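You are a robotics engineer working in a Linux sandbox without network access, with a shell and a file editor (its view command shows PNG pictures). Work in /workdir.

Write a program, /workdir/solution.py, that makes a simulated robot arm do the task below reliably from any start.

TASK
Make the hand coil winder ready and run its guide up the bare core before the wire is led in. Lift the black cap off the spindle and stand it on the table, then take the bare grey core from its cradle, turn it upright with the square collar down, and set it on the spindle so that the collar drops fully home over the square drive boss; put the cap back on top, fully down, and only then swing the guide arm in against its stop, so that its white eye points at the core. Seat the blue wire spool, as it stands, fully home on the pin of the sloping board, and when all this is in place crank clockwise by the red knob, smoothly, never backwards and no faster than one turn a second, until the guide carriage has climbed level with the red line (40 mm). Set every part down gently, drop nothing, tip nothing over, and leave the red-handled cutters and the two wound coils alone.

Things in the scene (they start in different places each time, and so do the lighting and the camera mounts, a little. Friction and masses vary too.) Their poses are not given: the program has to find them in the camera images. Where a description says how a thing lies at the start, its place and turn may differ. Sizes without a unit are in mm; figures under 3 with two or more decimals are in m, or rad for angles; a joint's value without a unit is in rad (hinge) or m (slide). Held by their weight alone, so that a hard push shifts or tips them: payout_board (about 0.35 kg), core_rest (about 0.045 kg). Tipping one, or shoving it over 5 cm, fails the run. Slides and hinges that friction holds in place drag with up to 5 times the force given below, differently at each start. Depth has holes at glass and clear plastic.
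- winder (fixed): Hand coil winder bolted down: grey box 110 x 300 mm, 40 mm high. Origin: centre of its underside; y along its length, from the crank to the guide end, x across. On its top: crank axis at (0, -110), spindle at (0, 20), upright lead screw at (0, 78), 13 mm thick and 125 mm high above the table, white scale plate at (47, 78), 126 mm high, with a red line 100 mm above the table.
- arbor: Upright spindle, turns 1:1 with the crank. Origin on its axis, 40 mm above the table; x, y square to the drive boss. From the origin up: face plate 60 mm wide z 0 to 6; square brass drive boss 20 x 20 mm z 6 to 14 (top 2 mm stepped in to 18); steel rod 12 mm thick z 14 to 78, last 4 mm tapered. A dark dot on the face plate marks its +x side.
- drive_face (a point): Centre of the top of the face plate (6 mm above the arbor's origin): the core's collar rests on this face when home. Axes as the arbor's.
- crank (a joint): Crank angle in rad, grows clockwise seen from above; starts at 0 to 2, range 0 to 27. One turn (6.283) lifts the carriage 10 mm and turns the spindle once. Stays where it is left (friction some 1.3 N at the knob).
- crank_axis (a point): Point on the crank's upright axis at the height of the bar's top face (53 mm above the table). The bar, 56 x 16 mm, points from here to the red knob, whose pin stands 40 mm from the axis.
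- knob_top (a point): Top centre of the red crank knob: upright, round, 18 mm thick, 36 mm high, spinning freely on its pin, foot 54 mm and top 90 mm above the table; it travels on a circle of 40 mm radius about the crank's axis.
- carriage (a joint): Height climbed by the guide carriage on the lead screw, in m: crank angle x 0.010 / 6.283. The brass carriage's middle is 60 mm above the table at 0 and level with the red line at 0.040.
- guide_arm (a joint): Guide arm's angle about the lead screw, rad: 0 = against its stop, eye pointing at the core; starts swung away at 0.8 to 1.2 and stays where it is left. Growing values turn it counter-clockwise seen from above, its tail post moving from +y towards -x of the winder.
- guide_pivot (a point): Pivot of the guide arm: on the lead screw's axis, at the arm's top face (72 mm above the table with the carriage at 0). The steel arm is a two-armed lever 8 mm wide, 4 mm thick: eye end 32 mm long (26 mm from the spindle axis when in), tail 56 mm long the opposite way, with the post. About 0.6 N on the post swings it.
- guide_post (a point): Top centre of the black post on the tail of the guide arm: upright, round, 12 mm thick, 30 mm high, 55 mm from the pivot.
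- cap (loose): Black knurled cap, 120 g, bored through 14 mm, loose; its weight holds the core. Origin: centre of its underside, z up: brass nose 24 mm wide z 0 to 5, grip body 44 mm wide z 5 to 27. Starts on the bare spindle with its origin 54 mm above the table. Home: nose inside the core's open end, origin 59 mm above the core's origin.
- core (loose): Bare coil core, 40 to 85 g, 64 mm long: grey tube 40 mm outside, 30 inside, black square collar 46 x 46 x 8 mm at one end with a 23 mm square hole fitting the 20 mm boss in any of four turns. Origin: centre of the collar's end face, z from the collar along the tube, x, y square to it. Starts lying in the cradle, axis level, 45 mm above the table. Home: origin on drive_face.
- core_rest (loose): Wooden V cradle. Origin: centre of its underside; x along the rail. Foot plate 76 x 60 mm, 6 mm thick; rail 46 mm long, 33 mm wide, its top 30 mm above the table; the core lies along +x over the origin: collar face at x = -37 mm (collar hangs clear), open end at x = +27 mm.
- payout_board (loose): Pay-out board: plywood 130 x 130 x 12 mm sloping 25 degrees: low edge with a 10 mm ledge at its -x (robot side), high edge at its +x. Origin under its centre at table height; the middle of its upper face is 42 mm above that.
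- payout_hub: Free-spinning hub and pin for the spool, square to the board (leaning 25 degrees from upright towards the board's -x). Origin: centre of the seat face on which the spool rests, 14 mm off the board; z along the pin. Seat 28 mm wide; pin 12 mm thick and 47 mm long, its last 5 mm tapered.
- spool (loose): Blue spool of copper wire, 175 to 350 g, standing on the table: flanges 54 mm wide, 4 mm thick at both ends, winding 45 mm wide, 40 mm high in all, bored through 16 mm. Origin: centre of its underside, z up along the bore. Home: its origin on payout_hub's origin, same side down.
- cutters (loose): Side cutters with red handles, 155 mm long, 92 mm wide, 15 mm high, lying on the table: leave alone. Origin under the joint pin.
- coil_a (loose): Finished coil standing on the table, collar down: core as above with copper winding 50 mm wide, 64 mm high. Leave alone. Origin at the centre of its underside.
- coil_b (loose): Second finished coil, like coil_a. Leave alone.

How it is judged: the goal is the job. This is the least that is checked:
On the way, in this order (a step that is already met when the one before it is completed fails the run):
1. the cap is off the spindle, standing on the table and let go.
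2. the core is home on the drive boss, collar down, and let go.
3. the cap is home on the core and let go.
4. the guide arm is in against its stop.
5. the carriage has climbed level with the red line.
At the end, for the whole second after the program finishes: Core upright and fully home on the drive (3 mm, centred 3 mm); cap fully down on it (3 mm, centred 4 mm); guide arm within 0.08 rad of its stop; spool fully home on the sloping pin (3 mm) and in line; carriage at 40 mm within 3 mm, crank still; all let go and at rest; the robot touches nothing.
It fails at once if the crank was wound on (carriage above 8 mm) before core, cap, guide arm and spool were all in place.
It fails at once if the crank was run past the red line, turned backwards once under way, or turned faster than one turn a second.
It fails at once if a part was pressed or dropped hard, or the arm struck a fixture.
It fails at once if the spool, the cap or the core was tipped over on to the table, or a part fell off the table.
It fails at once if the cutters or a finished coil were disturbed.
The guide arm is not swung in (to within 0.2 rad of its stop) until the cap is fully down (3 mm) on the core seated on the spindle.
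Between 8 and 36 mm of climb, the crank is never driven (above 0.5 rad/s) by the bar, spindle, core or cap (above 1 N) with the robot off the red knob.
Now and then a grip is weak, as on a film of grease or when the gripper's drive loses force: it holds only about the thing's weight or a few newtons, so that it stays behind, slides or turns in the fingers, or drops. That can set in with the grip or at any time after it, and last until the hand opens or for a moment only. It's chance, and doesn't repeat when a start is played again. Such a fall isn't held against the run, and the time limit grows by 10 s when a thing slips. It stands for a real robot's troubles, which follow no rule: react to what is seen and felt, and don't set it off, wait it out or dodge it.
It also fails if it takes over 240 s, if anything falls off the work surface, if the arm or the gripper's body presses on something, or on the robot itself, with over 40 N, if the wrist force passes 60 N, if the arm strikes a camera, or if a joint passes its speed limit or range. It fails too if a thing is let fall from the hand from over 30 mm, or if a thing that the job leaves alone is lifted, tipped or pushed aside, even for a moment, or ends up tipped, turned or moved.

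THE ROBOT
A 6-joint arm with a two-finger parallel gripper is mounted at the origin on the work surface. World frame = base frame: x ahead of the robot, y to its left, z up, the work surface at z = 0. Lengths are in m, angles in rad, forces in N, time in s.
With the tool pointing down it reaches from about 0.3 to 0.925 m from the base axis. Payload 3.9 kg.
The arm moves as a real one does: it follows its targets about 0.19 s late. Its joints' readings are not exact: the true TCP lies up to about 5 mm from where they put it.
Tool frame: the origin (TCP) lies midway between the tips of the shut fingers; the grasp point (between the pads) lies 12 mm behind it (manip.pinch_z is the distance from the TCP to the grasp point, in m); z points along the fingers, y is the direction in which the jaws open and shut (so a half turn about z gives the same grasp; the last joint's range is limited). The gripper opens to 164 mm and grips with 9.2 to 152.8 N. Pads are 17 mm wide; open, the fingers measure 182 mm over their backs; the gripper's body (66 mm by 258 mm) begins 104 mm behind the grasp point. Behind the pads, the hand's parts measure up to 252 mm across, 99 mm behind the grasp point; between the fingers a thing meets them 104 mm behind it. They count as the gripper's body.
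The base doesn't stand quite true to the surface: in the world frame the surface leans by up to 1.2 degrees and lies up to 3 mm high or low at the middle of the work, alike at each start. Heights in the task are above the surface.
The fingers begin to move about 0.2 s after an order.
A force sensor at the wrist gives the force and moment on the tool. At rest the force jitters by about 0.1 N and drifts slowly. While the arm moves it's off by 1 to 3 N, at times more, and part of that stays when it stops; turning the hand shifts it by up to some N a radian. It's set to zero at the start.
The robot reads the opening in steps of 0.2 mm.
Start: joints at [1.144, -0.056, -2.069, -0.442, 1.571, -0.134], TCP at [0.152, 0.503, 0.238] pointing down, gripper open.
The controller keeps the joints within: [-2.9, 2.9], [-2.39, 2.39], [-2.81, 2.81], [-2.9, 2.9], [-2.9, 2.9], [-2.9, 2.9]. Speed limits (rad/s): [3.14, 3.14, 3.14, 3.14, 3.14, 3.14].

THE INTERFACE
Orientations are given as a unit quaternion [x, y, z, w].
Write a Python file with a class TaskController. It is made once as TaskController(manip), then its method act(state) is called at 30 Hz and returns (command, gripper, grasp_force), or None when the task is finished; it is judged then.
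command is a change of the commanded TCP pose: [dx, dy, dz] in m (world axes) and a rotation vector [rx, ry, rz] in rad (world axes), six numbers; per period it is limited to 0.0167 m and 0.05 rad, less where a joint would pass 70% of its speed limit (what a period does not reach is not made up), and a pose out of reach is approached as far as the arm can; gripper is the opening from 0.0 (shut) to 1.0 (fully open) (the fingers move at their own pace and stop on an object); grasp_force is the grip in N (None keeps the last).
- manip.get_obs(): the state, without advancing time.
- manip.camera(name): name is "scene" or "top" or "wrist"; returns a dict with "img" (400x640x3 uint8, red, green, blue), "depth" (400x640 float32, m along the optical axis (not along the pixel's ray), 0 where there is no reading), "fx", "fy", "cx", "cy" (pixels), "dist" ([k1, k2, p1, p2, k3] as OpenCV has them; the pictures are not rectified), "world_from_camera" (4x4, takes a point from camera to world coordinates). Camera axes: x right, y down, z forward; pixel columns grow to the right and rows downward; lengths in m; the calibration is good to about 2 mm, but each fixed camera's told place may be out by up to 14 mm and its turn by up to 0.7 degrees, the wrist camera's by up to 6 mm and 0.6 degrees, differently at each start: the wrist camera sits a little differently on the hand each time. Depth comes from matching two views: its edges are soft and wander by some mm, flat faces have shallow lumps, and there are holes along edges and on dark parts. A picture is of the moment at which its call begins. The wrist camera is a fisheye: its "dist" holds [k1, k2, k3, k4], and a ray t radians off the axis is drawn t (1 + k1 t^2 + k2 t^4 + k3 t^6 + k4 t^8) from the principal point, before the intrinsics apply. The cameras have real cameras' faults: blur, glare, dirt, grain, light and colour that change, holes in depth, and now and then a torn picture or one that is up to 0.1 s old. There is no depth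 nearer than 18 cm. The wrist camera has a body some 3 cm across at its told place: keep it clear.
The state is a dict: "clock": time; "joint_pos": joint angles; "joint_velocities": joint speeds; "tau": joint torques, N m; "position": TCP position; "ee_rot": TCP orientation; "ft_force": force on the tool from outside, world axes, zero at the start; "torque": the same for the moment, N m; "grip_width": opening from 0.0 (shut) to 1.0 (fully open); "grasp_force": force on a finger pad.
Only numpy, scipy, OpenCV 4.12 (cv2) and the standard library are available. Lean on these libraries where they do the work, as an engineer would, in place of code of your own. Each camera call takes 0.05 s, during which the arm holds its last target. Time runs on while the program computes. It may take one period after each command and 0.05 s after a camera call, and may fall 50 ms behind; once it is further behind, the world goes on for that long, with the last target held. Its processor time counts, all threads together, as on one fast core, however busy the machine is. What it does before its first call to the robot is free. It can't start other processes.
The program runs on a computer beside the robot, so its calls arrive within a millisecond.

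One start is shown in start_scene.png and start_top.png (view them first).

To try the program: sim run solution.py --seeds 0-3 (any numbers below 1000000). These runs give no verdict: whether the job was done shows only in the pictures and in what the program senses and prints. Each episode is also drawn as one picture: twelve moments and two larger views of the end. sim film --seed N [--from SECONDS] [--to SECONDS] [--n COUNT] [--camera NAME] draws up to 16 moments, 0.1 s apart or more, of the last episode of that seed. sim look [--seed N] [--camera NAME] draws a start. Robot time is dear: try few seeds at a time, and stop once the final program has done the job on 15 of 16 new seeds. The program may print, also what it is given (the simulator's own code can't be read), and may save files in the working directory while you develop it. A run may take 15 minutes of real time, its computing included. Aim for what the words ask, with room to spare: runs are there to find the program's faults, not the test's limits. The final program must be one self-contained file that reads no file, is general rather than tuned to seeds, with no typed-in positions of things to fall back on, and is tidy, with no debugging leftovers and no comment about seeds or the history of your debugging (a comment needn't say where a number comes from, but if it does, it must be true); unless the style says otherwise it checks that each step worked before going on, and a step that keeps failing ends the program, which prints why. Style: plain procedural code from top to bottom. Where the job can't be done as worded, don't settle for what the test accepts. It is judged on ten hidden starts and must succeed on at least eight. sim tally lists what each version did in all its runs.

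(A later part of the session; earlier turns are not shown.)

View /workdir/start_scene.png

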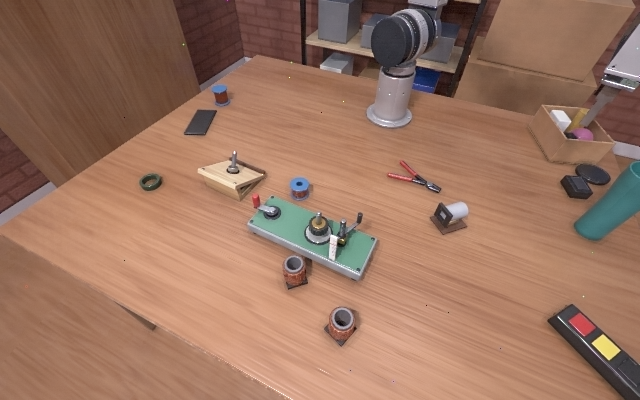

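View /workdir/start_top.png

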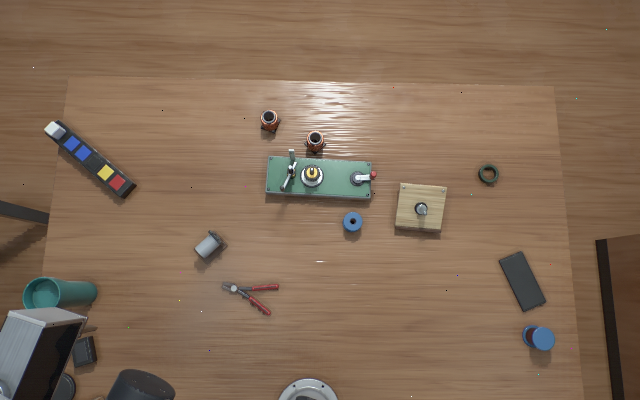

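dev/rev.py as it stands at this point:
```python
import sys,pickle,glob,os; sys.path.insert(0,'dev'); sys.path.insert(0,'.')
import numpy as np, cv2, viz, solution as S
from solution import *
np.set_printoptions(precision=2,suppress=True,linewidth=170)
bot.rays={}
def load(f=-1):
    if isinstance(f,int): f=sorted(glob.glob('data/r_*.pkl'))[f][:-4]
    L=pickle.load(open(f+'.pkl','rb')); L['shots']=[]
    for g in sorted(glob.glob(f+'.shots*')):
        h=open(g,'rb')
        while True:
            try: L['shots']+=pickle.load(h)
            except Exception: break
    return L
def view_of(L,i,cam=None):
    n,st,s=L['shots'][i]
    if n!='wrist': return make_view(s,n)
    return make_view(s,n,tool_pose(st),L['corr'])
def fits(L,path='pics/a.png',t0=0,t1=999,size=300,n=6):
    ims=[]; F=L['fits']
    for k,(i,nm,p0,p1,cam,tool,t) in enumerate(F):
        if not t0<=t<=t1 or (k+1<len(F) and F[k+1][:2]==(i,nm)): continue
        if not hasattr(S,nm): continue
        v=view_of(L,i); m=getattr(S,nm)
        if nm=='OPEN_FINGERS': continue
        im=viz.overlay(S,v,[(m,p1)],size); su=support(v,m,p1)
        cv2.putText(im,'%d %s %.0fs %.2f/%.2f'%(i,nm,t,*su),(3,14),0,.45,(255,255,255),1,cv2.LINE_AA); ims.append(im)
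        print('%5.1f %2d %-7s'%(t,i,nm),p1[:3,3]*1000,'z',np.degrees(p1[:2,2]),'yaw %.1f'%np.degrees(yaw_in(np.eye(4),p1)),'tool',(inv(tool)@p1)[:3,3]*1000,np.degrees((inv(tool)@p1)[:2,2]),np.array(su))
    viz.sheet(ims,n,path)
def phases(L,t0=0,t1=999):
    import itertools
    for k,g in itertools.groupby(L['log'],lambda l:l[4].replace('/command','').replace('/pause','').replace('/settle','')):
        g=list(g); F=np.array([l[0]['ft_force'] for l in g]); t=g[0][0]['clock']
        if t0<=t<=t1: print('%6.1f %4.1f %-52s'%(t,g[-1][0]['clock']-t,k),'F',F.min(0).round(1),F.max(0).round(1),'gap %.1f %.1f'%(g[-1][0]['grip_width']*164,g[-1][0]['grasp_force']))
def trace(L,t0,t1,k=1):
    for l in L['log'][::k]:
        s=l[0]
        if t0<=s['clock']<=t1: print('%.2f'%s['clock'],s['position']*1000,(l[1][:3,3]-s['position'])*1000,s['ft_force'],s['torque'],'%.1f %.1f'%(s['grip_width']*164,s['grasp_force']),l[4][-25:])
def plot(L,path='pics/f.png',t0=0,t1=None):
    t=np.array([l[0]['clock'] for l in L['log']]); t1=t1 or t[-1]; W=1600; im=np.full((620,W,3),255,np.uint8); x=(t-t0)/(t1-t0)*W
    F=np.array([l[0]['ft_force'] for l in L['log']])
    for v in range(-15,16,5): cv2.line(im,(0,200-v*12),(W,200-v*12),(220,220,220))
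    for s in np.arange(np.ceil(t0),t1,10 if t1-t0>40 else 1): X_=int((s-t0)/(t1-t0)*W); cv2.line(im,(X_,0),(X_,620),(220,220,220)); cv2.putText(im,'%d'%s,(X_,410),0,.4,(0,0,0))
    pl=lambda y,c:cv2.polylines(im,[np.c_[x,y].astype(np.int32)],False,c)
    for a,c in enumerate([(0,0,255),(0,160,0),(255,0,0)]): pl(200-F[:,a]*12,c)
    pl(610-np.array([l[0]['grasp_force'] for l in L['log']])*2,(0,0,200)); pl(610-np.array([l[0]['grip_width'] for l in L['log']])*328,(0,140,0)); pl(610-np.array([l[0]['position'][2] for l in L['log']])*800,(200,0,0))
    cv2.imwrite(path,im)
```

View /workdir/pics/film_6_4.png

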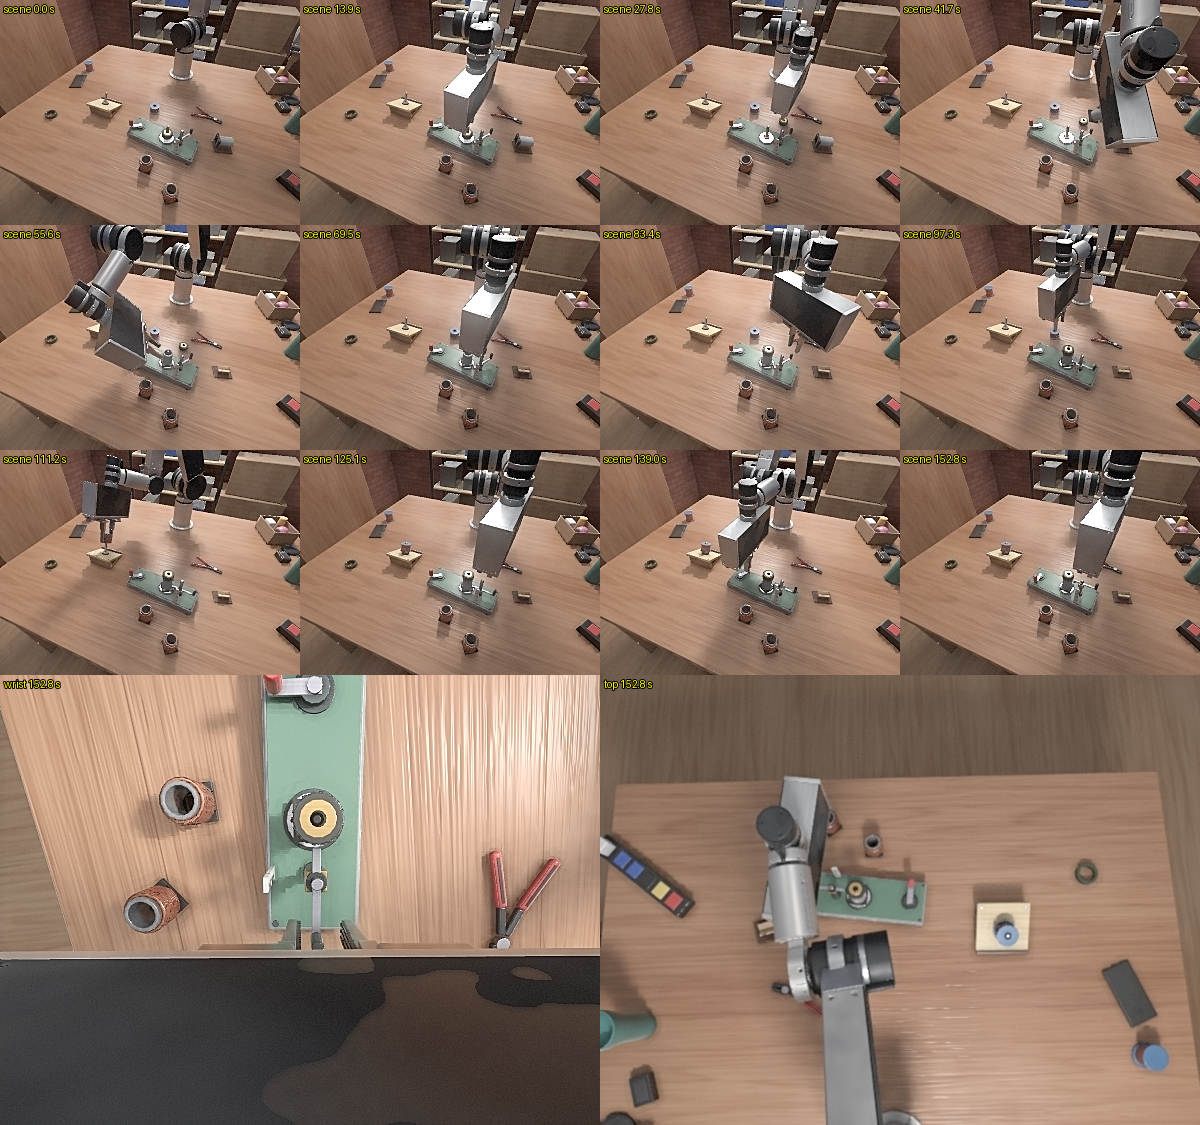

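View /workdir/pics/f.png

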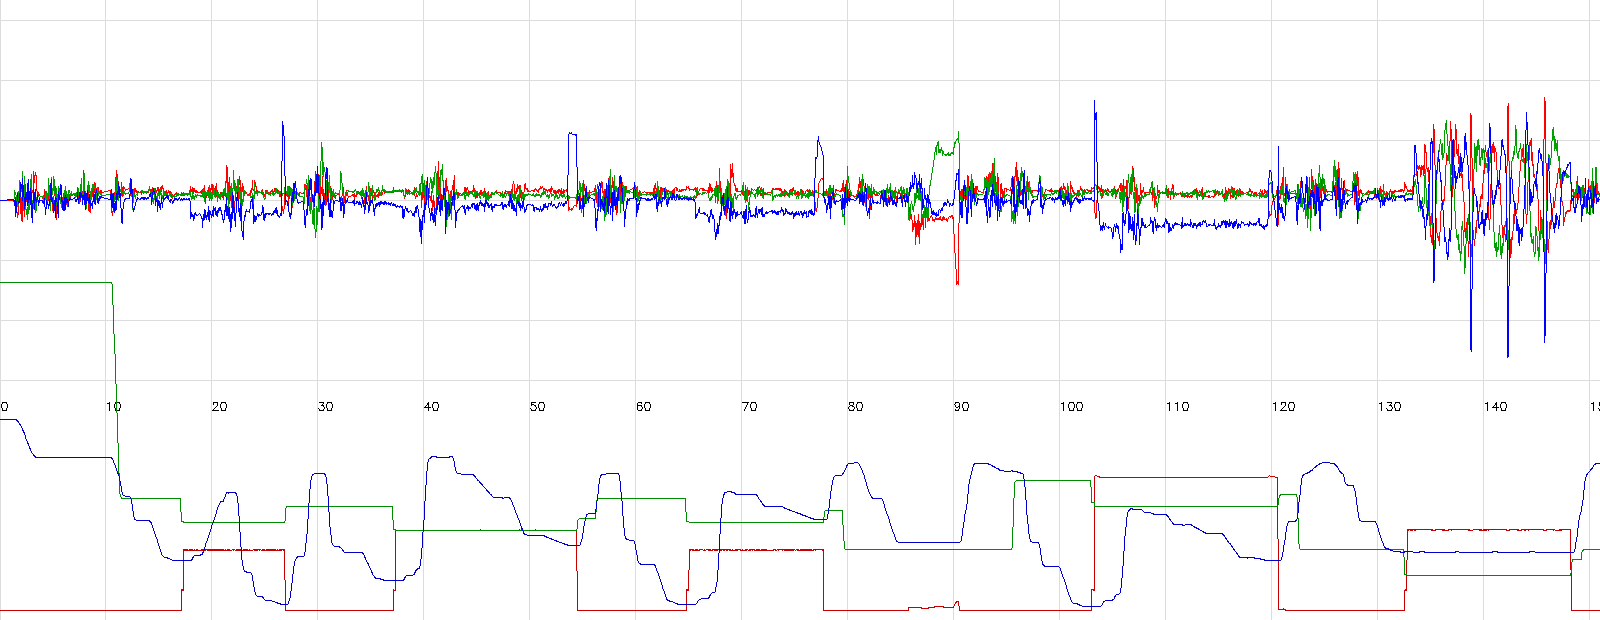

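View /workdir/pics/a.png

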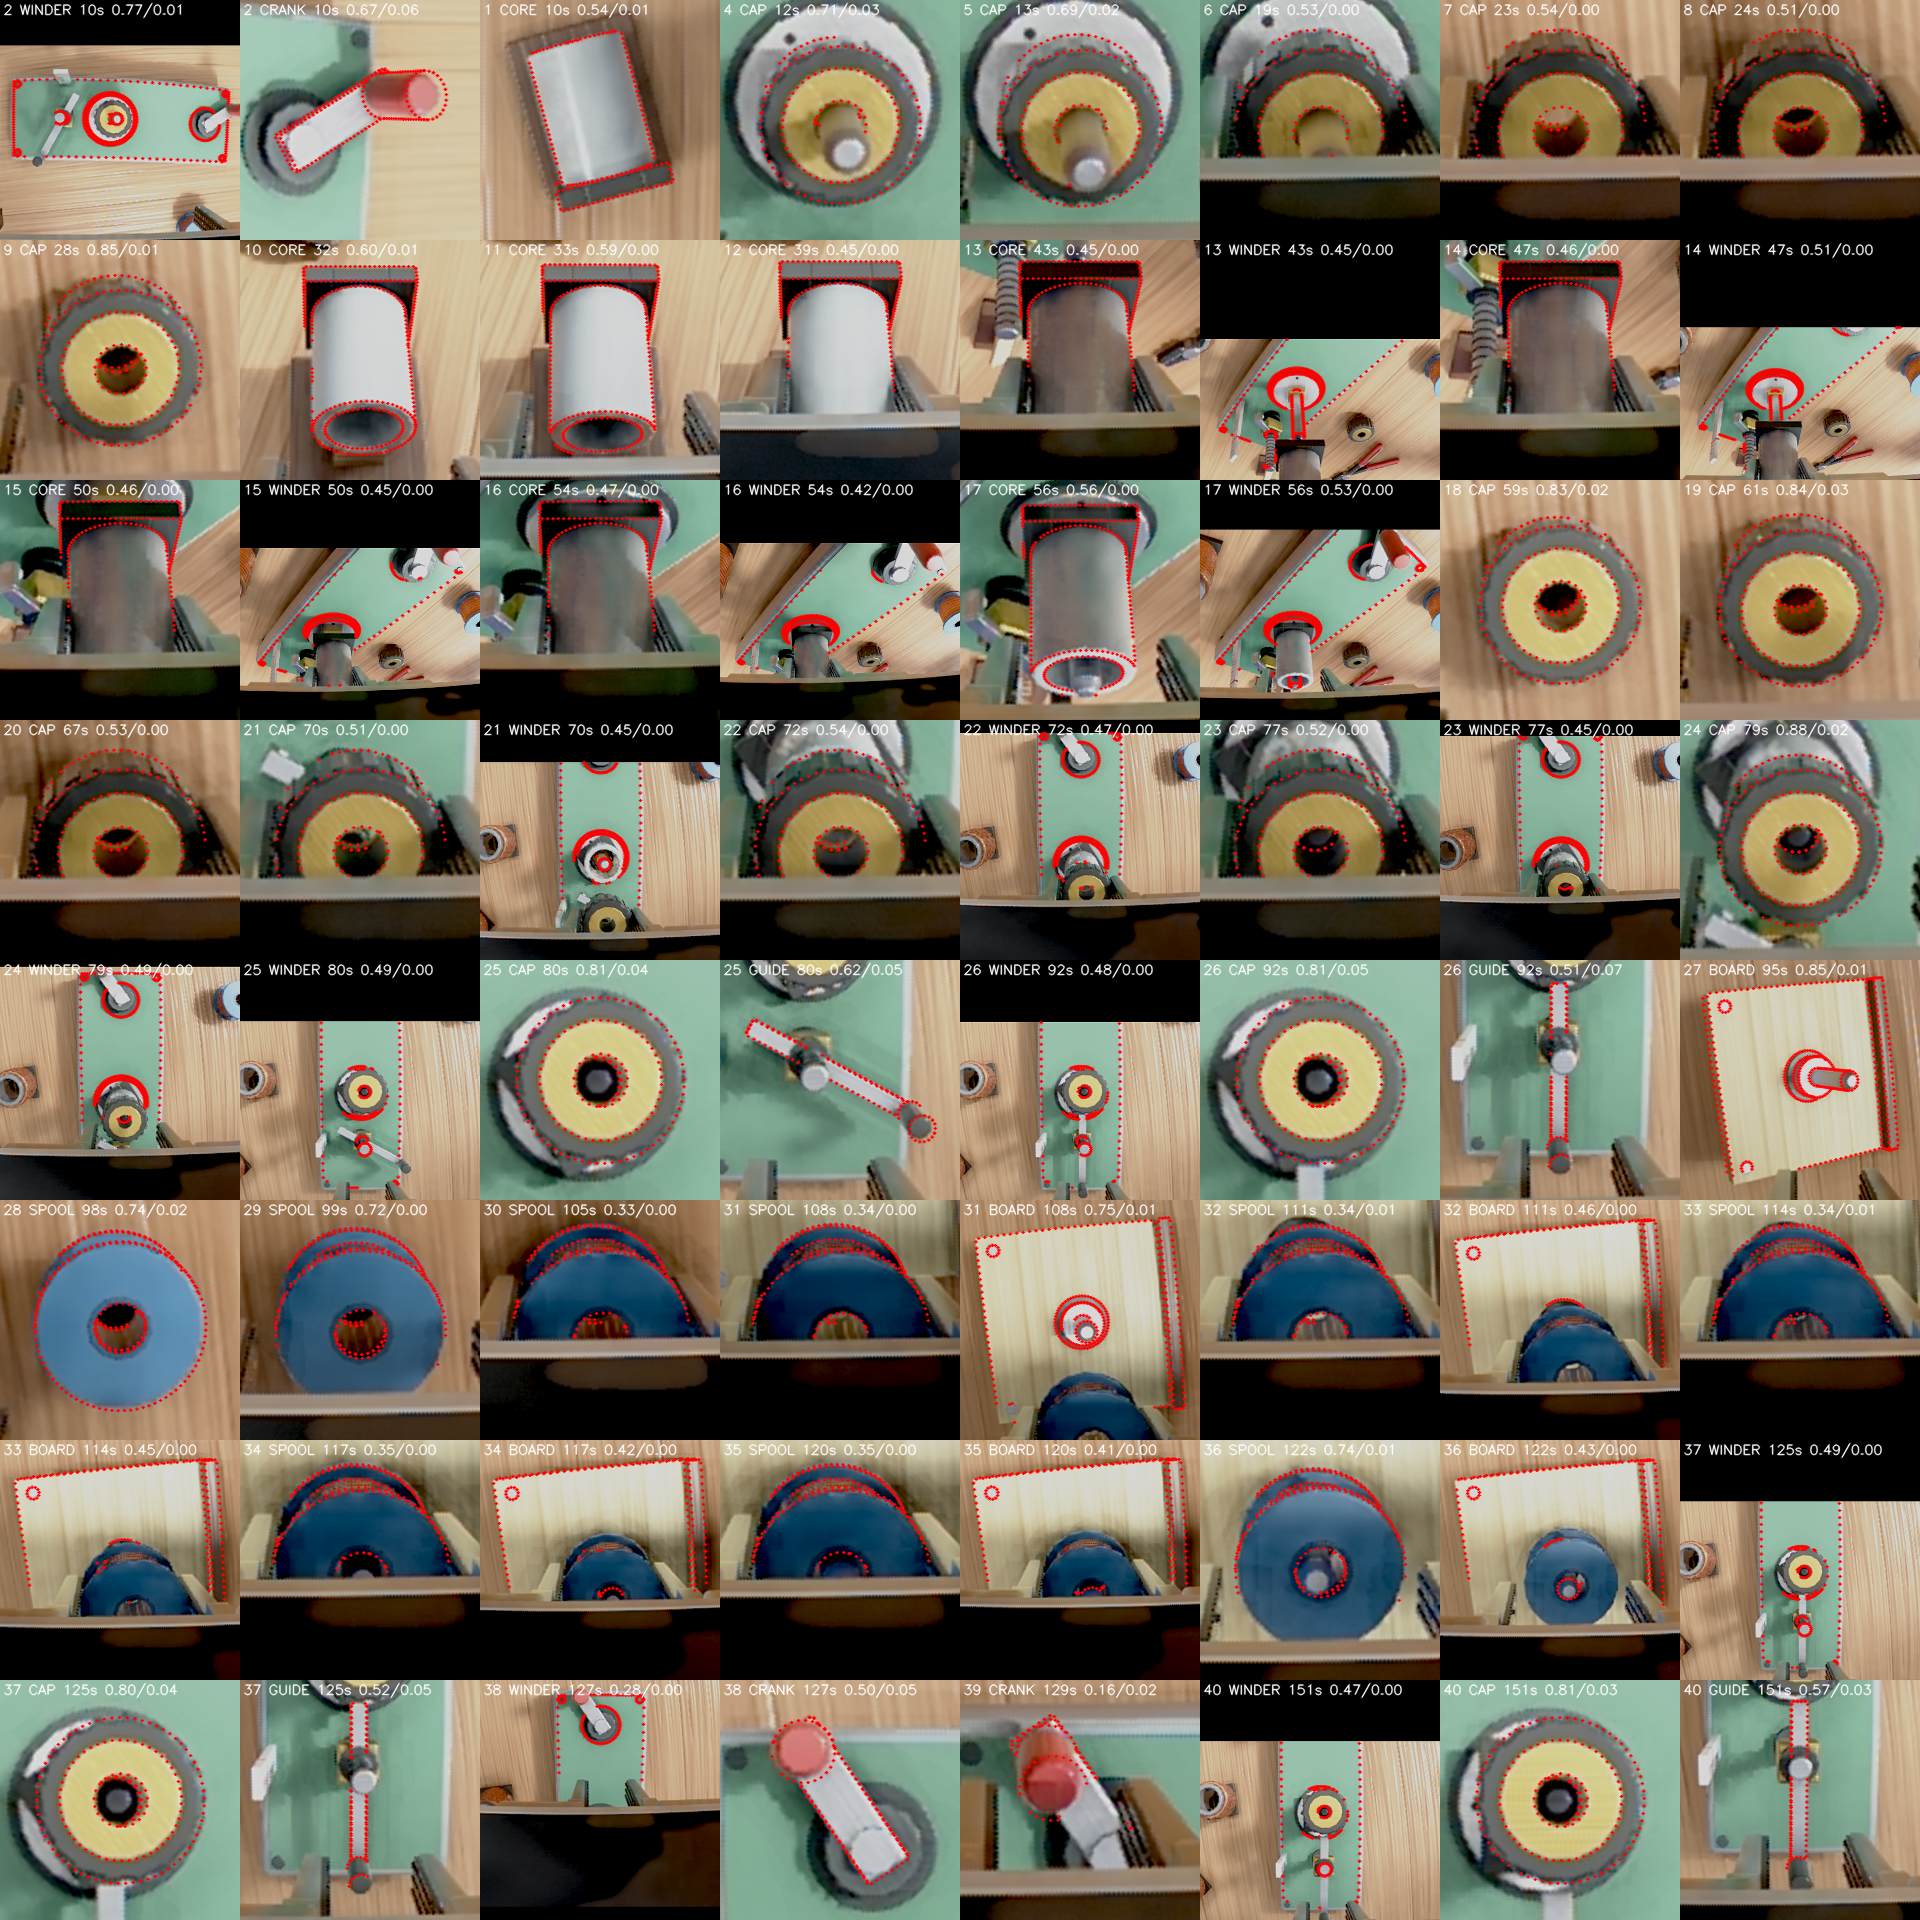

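```bash
cd /workdir; python3 - <<'EOF'
exec(open('dev/rev.py').read())
L=load(-2); w=np.array(L['wall'])
print(np.c_[w[1:,0],(np.diff(w[:,1])-w[:-1,2])/np.diff(w[:,0])].T.round(1))
cv2.imwrite('pics/a.png',np.hstack([L['shots'][0][2]['raw'][i][0][...,::-1] for i in (1,2)]))
# single frames against the median
for k in (-2,-1):
  L=load(k); F=L['fits']; out=[]
  for j,(i,nm,p0,p1,cam,tool,t) in enumerate(F):
    if (j+1<len(F) and F[j+1][:2]==(i,nm)) or nm=='OPEN_FINGERS' or i>40: continue
    n,st,s=L['shots'][i]; m=getattr(S,nm); r=s['raw'][0]
    v=make_view({**s,'img':r[0],'depth':(r[1]/1e4).astype(np.float32)},n,tool_pose(st),L['corr'])
    fr={'WINDER':SHIFTS,'CRANK':LEVEL,'GUIDE':LEVEL}.get(nm,ANY_WAY)
    p=refine(v,m,p0,fr); q=refine(view_of(L,i),m,p0,fr); out.append((distance(p,q)*1000,*support(v,m,p),nm))
  print([ '%s %.1f %.2f/%.2f'%(o[3],*o[:3]) for o in sorted(out)[::-1][:8]], np.median([o[0] for o in out]))
trace(load(-2),137.5,141,2)
EOF
```

View /workdir/pics/a.png

```text
[[  3.8   6.8   9.6  11.9  13.   18.7  23.4  24.5  28.3  31.7  32.9  38.7  43.4  46.9  49.9  54.   55.7  59.4  60.6  66.5  69.6  72.5  77.3  79.   80.4  92.4  95.
   97.6  98.8 104.7 108.2 111.2 114.2 117.5 120.2 121.9 125.3 127.3 128.6 151. ]
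 [  4.    3.1   2.3   3.8   2.5   3.3   3.3   2.9   2.9   3.    2.9   3.1   3.7   3.5   3.1   3.    2.3   1.8   2.2   2.7   4.    3.    2.9   2.9   2.7   3.    2.9
    3.1   2.9   3.3   4.7   3.9   3.9   3.5   4.4   4.1   3.5   3.8   3.2   5.2]]
['CRANK 0.5 0.17/0.04', 'CRANK 0.3 0.50/0.04', 'CAP 0.3 0.77/0.02', 'SPOOL 0.2 0.30/0.00', 'CAP 0.2 0.50/0.00', 'SPOOL 0.2 0.32/0.00', 'CORE 0.2 0.53/0.01', 'WINDER 0.2 0.47/0.00'] 0.11190259150218004
['CRANK 0.6 0.69/0.04', 'CAP 0.3 0.76/0.03', 'GUIDE 0.3 0.47/0.02', 'CAP 0.2 0.75/0.03', 'SPOOL 0.2 0.67/0.00', 'CAP 0.2 0.49/0.00', 'SPOOL 0.2 0.35/0.00', 'CORE 0.2 0.39/0.00'] 0.12344608648134277
137.50 [613.22 -88.17  72.52] [-14.04  -3.98  -0.14] [ 4.8  -3.15  1.71] [-0.79 -1.11 -0.01] 17.2 40.0 wind/turn_crank/command
137.57 [608.92 -90.32  72.51] [-14.49  -2.24  -0.11] [ 3.72 -2.93  1.83] [-0.81 -0.97 -0.01] 17.2 40.0 wind/turn_crank/command
137.63 [604.43 -91.9   72.51] [-14.76  -0.49  -0.1 ] [ 4.64 -2.9   2.31] [-1.02 -0.9  -0.01] 17.2 40.0 wind/turn_crank/command
137.70 [599.79 -92.93  72.51] [-14.82   1.27  -0.08] [ 3.06 -4.13  2.45] [-1.14 -0.77 -0.  ] 17.2 40.0 wind/turn_crank/command
137.77 [595.05 -93.43  72.49] [-14.66   3.06  -0.04] [ 2.56 -3.83  2.41] [-1.14 -0.63 -0.01] 17.2 40.0 wind/turn_crank/command
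137.83 [590.3  -93.33  72.47] [-14.31   4.8   -0.02] [ 2.15 -4.28  2.68] [-1.25 -0.48 -0.  ] 17.2 40.0 wind/turn_crank/command
137.90 [585.59 -92.68  72.45] [-13.75   6.47   0.04] [ 2.18 -4.74  3.86] [-1.29 -0.32 -0.01] 17.2 40.0 wind/turn_crank/command
137.97 [580.99 -91.49  72.41] [-12.98   8.12   0.1 ] [ 1.9  -3.42  3.32] [-1.07 -0.24 -0.01] 17.2 40.0 wind/turn_crank/command
138.03 [576.56 -89.81  72.35] [-11.99   9.76   0.17] [ 1.75 -1.96  3.14] [-0.66 -0.32 -0.01] 17.2 40.0 wind/turn_crank/command
138.10 [572.42 -87.54  72.34] [-10.88  11.19   0.18] [ 1.25 -1.98  3.14] [-0.8  -0.18 -0.01] 17.2 40.0 wind/turn_crank/command
138.17 [568.57 -84.73  72.31] [-9.6  12.41  0.22] [ 0.67 -3.36  3.1 ] [-1.11  0.17 -0.01] 17.2 40.0 wind/turn_crank/command
138.23 [565.06 -81.47  72.28] [-8.2  13.41  0.3 ] [-1.59 -5.    4.53] [-1.45  0.68 -0.02] 17.2 40.0 wind/turn_crank/command
138.30 [561.92 -77.82  72.23] [-6.67 14.22  0.43] [-3.12 -5.17  5.52] [-1.42  0.95 -0.01] 17.2 40.0 wind/turn_crank/command
138.37 [559.22 -73.84  72.19] [-5.02 14.88  0.53] [-2.36 -3.99  4.17] [-1.23  0.99 -0.02] 17.2 40.0 wind/turn_crank/command
138.43 [557.01 -69.56  72.16] [-3.27 15.34  0.62] [-2.6  -3.58  4.81] [-0.96  0.81 -0.02] 17.2 40.0 wind/turn_crank/command
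138.50 [555.34 -65.03  72.14] [-1.47 15.57  0.68] [-1.58 -2.23  3.5 ] [-0.8   0.73 -0.01] 17.2 40.0 wind/turn_crank/command
138.57 [554.24 -60.22  72.11] [ 0.32 15.48  0.74] [-3.14 -2.08  3.14] [-0.73  0.95 -0.02] 17.2 40.0 wind/turn_crank/command
138.63 [553.72 -55.29  72.1 ] [ 2.06 15.14  0.76] [-4.73 -1.53  1.48] [-0.6   1.07 -0.01] 17.2 40.0 wind/turn_crank/command
138.70 [553.81 -50.33  72.1 ] [ 3.76 14.6   0.75] [-3.65 -1.02  0.82] [-0.47  1.01 -0.01] 17.2 40.0 wind/turn_crank/command
138.77 [554.32 -45.44  72.14] [ 5.69 13.85  0.61] [ 4.66 -2.48 -5.55] [-0.75 -1.03  0.  ] 17.2 40.0 wind/turn_crank/command
138.83 [555.52 -40.92  72.33] [ 7.49 13.13  0.17] [  7.22  -3.44 -12.41] [-1.13 -1.73  0.  ] 17.2 40.0 wind/turn_crank/command
138.90 [557.2  -36.61  72.25] [ 9.26 12.24  0.01] [  5.86  -4.75 -10.98] [-1.24 -1.41 -0.  ] 17.2 40.0 wind/turn_crank/command
138.97 [559.42 -32.5   72.13] [10.83 11.12 -0.07] [ 2.93 -3.27 -6.54] [-0.94 -0.52 -0.01] 17.2 40.0 wind/turn_crank/command
139.03 [562.22 -28.6   72.01] [12.07  9.8  -0.03] [-1.92  0.21 -1.81] [-0.24  0.59 -0.01] 17.2 40.0 wind/turn_crank/command
139.10 [565.66 -24.8   71.95] [12.9   8.13  0.04] [-3.29  1.21  0.63] [ 0.3   1.08 -0.01] 17.2 40.0 wind/turn_crank/command
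139.17 [569.55 -21.47  71.92] [13.5   6.41  0.08] [-3.68  3.38  0.8 ] [ 0.67  1.22 -0.01] 17.2 40.0 wind/turn_crank/command
139.23 [573.69 -18.71  71.92] [13.97  4.76  0.11] [-3.68  4.34  0.67] [ 0.84  1.13 -0.01] 17.2 40.0 wind/turn_crank/command
139.30 [577.98 -16.52  71.92] [14.41  3.09  0.14] [-2.43  3.76  0.34] [ 0.71  0.91 -0.02] 17.2 40.0 wind/turn_crank/command
139.37 [582.47 -14.91  71.94] [14.69  1.39  0.14] [-2.67  3.34 -0.56] [ 0.71  0.79 -0.01] 17.2 40.0 wind/turn_crank/command
139.43 [587.11 -13.85  71.95] [14.77 -0.31  0.15] [-1.74  3.67 -0.46] [ 0.74  0.7  -0.01] 17.2 40.0 wind/turn_crank/command
139.50 [591.83 -13.37  71.97] [14.66 -1.99  0.14] [-0.46  4.94 -0.88] [ 0.92  0.58 -0.01] 17.2 40.0 wind/turn_crank/command
139.57 [596.57 -13.46  72.  ] [14.36 -3.64  0.12] [-1.27  5.03 -1.67] [ 1.06  0.48 -0.01] 17.2 40.0 wind/turn_crank/command
139.63 [601.27 -14.1   72.03] [13.85 -5.26  0.07] [-0.79  4.44 -2.  ] [ 1.06  0.34 -0.01] 17.2 40.0 wind/turn_crank/command
139.70 [605.79 -15.21  72.02] [13.21 -6.93  0.07] [-0.35  3.07 -2.26] [ 0.79  0.33 -0.01] 17.2 40.0 wind/turn_crank/command
139.77 [610.18 -16.91  72.04] [12.34 -8.47  0.06] [-0.25  3.57 -2.05] [ 0.72  0.27 -0.01] 17.2 40.0 wind/turn_crank/command
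139.83 [614.37 -19.15  72.06] [11.26 -9.85  0.03] [ 0.47  3.65 -1.94] [ 0.75  0.17 -0.01] 17.2 40.0 wind/turn_crank/command
139.90 [618.29 -21.92  72.11] [ 10.   -11.06   0.01] [ 0.14  3.66 -0.89] [ 0.85  0.01 -0.01] 17.2 40.0 wind/turn_crank/command
139.97 [621.85 -25.14  72.15] [  8.6  -12.09  -0.03] [ 1.23  4.23 -1.92] [ 0.94 -0.18 -0.01] 17.2 40.0 wind/turn_crank/command
140.03 [625.01 -28.78  72.2 ] [  7.08 -12.94  -0.08] [ 1.52  4.   -2.3 ] [ 0.96 -0.37 -0.01] 17.2 40.0 wind/turn_crank/command
140.10 [627.72 -32.76  72.24] [  5.48 -13.6   -0.15] [ 2.21  4.14 -2.93] [ 0.94 -0.53 -0.01] 17.2 40.0 wind/turn_crank/command
140.17 [629.93 -37.03  72.26] [  3.8  -14.07  -0.17] [ 3.48  3.15 -1.83] [ 0.86 -0.64 -0.01] 17.2 40.0 wind/turn_crank/command
140.23 [631.62 -41.53  72.28] [  2.1  -14.33  -0.19] [ 4.39  2.74 -1.12] [ 0.77 -0.68 -0.01] 17.2 40.0 wind/turn_crank/command
140.30 [632.77 -46.18  72.3 ] [  0.36 -14.41  -0.21] [ 3.63  3.01 -1.32] [ 0.66 -0.66 -0.01] 17.2 40.0 wind/turn_crank/command
140.37 [633.37 -50.92  72.31] [ -1.41 -14.29  -0.23] [ 3.38  3.07 -1.44] [ 0.57 -0.61 -0.01] 17.2 40.0 wind/turn_crank/command
140.43 [633.39 -55.67  72.31] [ -3.16 -14.    -0.22] [ 3.72  2.5  -0.2 ] [ 0.51 -0.55 -0.01] 17.2 40.0 wind/turn_crank/command
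140.50 [632.94 -60.38  72.29] [ -5.   -13.49  -0.17] [0.68 2.28 0.08] [ 0.59  0.26 -0.02] 17.2 40.0 wind/turn_crank/command
140.57 [632.01 -64.97  72.09] [ -6.92 -12.78   0.14] [-1.82  2.48  5.57] [ 0.77  0.73 -0.01] 17.2 40.0 wind/turn_crank/command
140.63 [630.43 -69.35  72.11] [ -8.67 -11.91   0.27] [-2.13  3.07  6.08] [ 0.87  0.72 -0.02] 17.2 40.0 wind/turn_crank/command
140.70 [628.29 -73.52  72.19] [-10.24 -10.83   0.33] [-0.16  3.71  5.62] [ 0.82  0.37 -0.01] 17.2 40.0 wind/turn_crank/command
140.77 [625.63 -77.44  72.3 ] [-11.59  -9.56   0.31] [1.74 2.64 3.34] [ 0.59 -0.12 -0.01] 17.2 40.0 wind/turn_crank/command
140.83 [622.45 -81.06  72.42] [-12.66  -8.13   0.21] [4.41 0.65 1.36] [ 0.14 -0.68 -0.01] 17.2 40.0 wind/turn_crank/command
140.90 [618.73 -84.43  72.5 ] [-13.41  -6.44   0.11] [ 3.99 -0.4   0.03] [-0.23 -0.93 -0.  ] 17.2 40.0 wind/turn_crank/command
140.97 [614.65 -87.32  72.55] [-13.97  -4.69   0.03] [ 4.53 -1.4  -0.38] [-0.54 -1.03 -0.01] 17.2 40.0 wind/turn_crank/command
```

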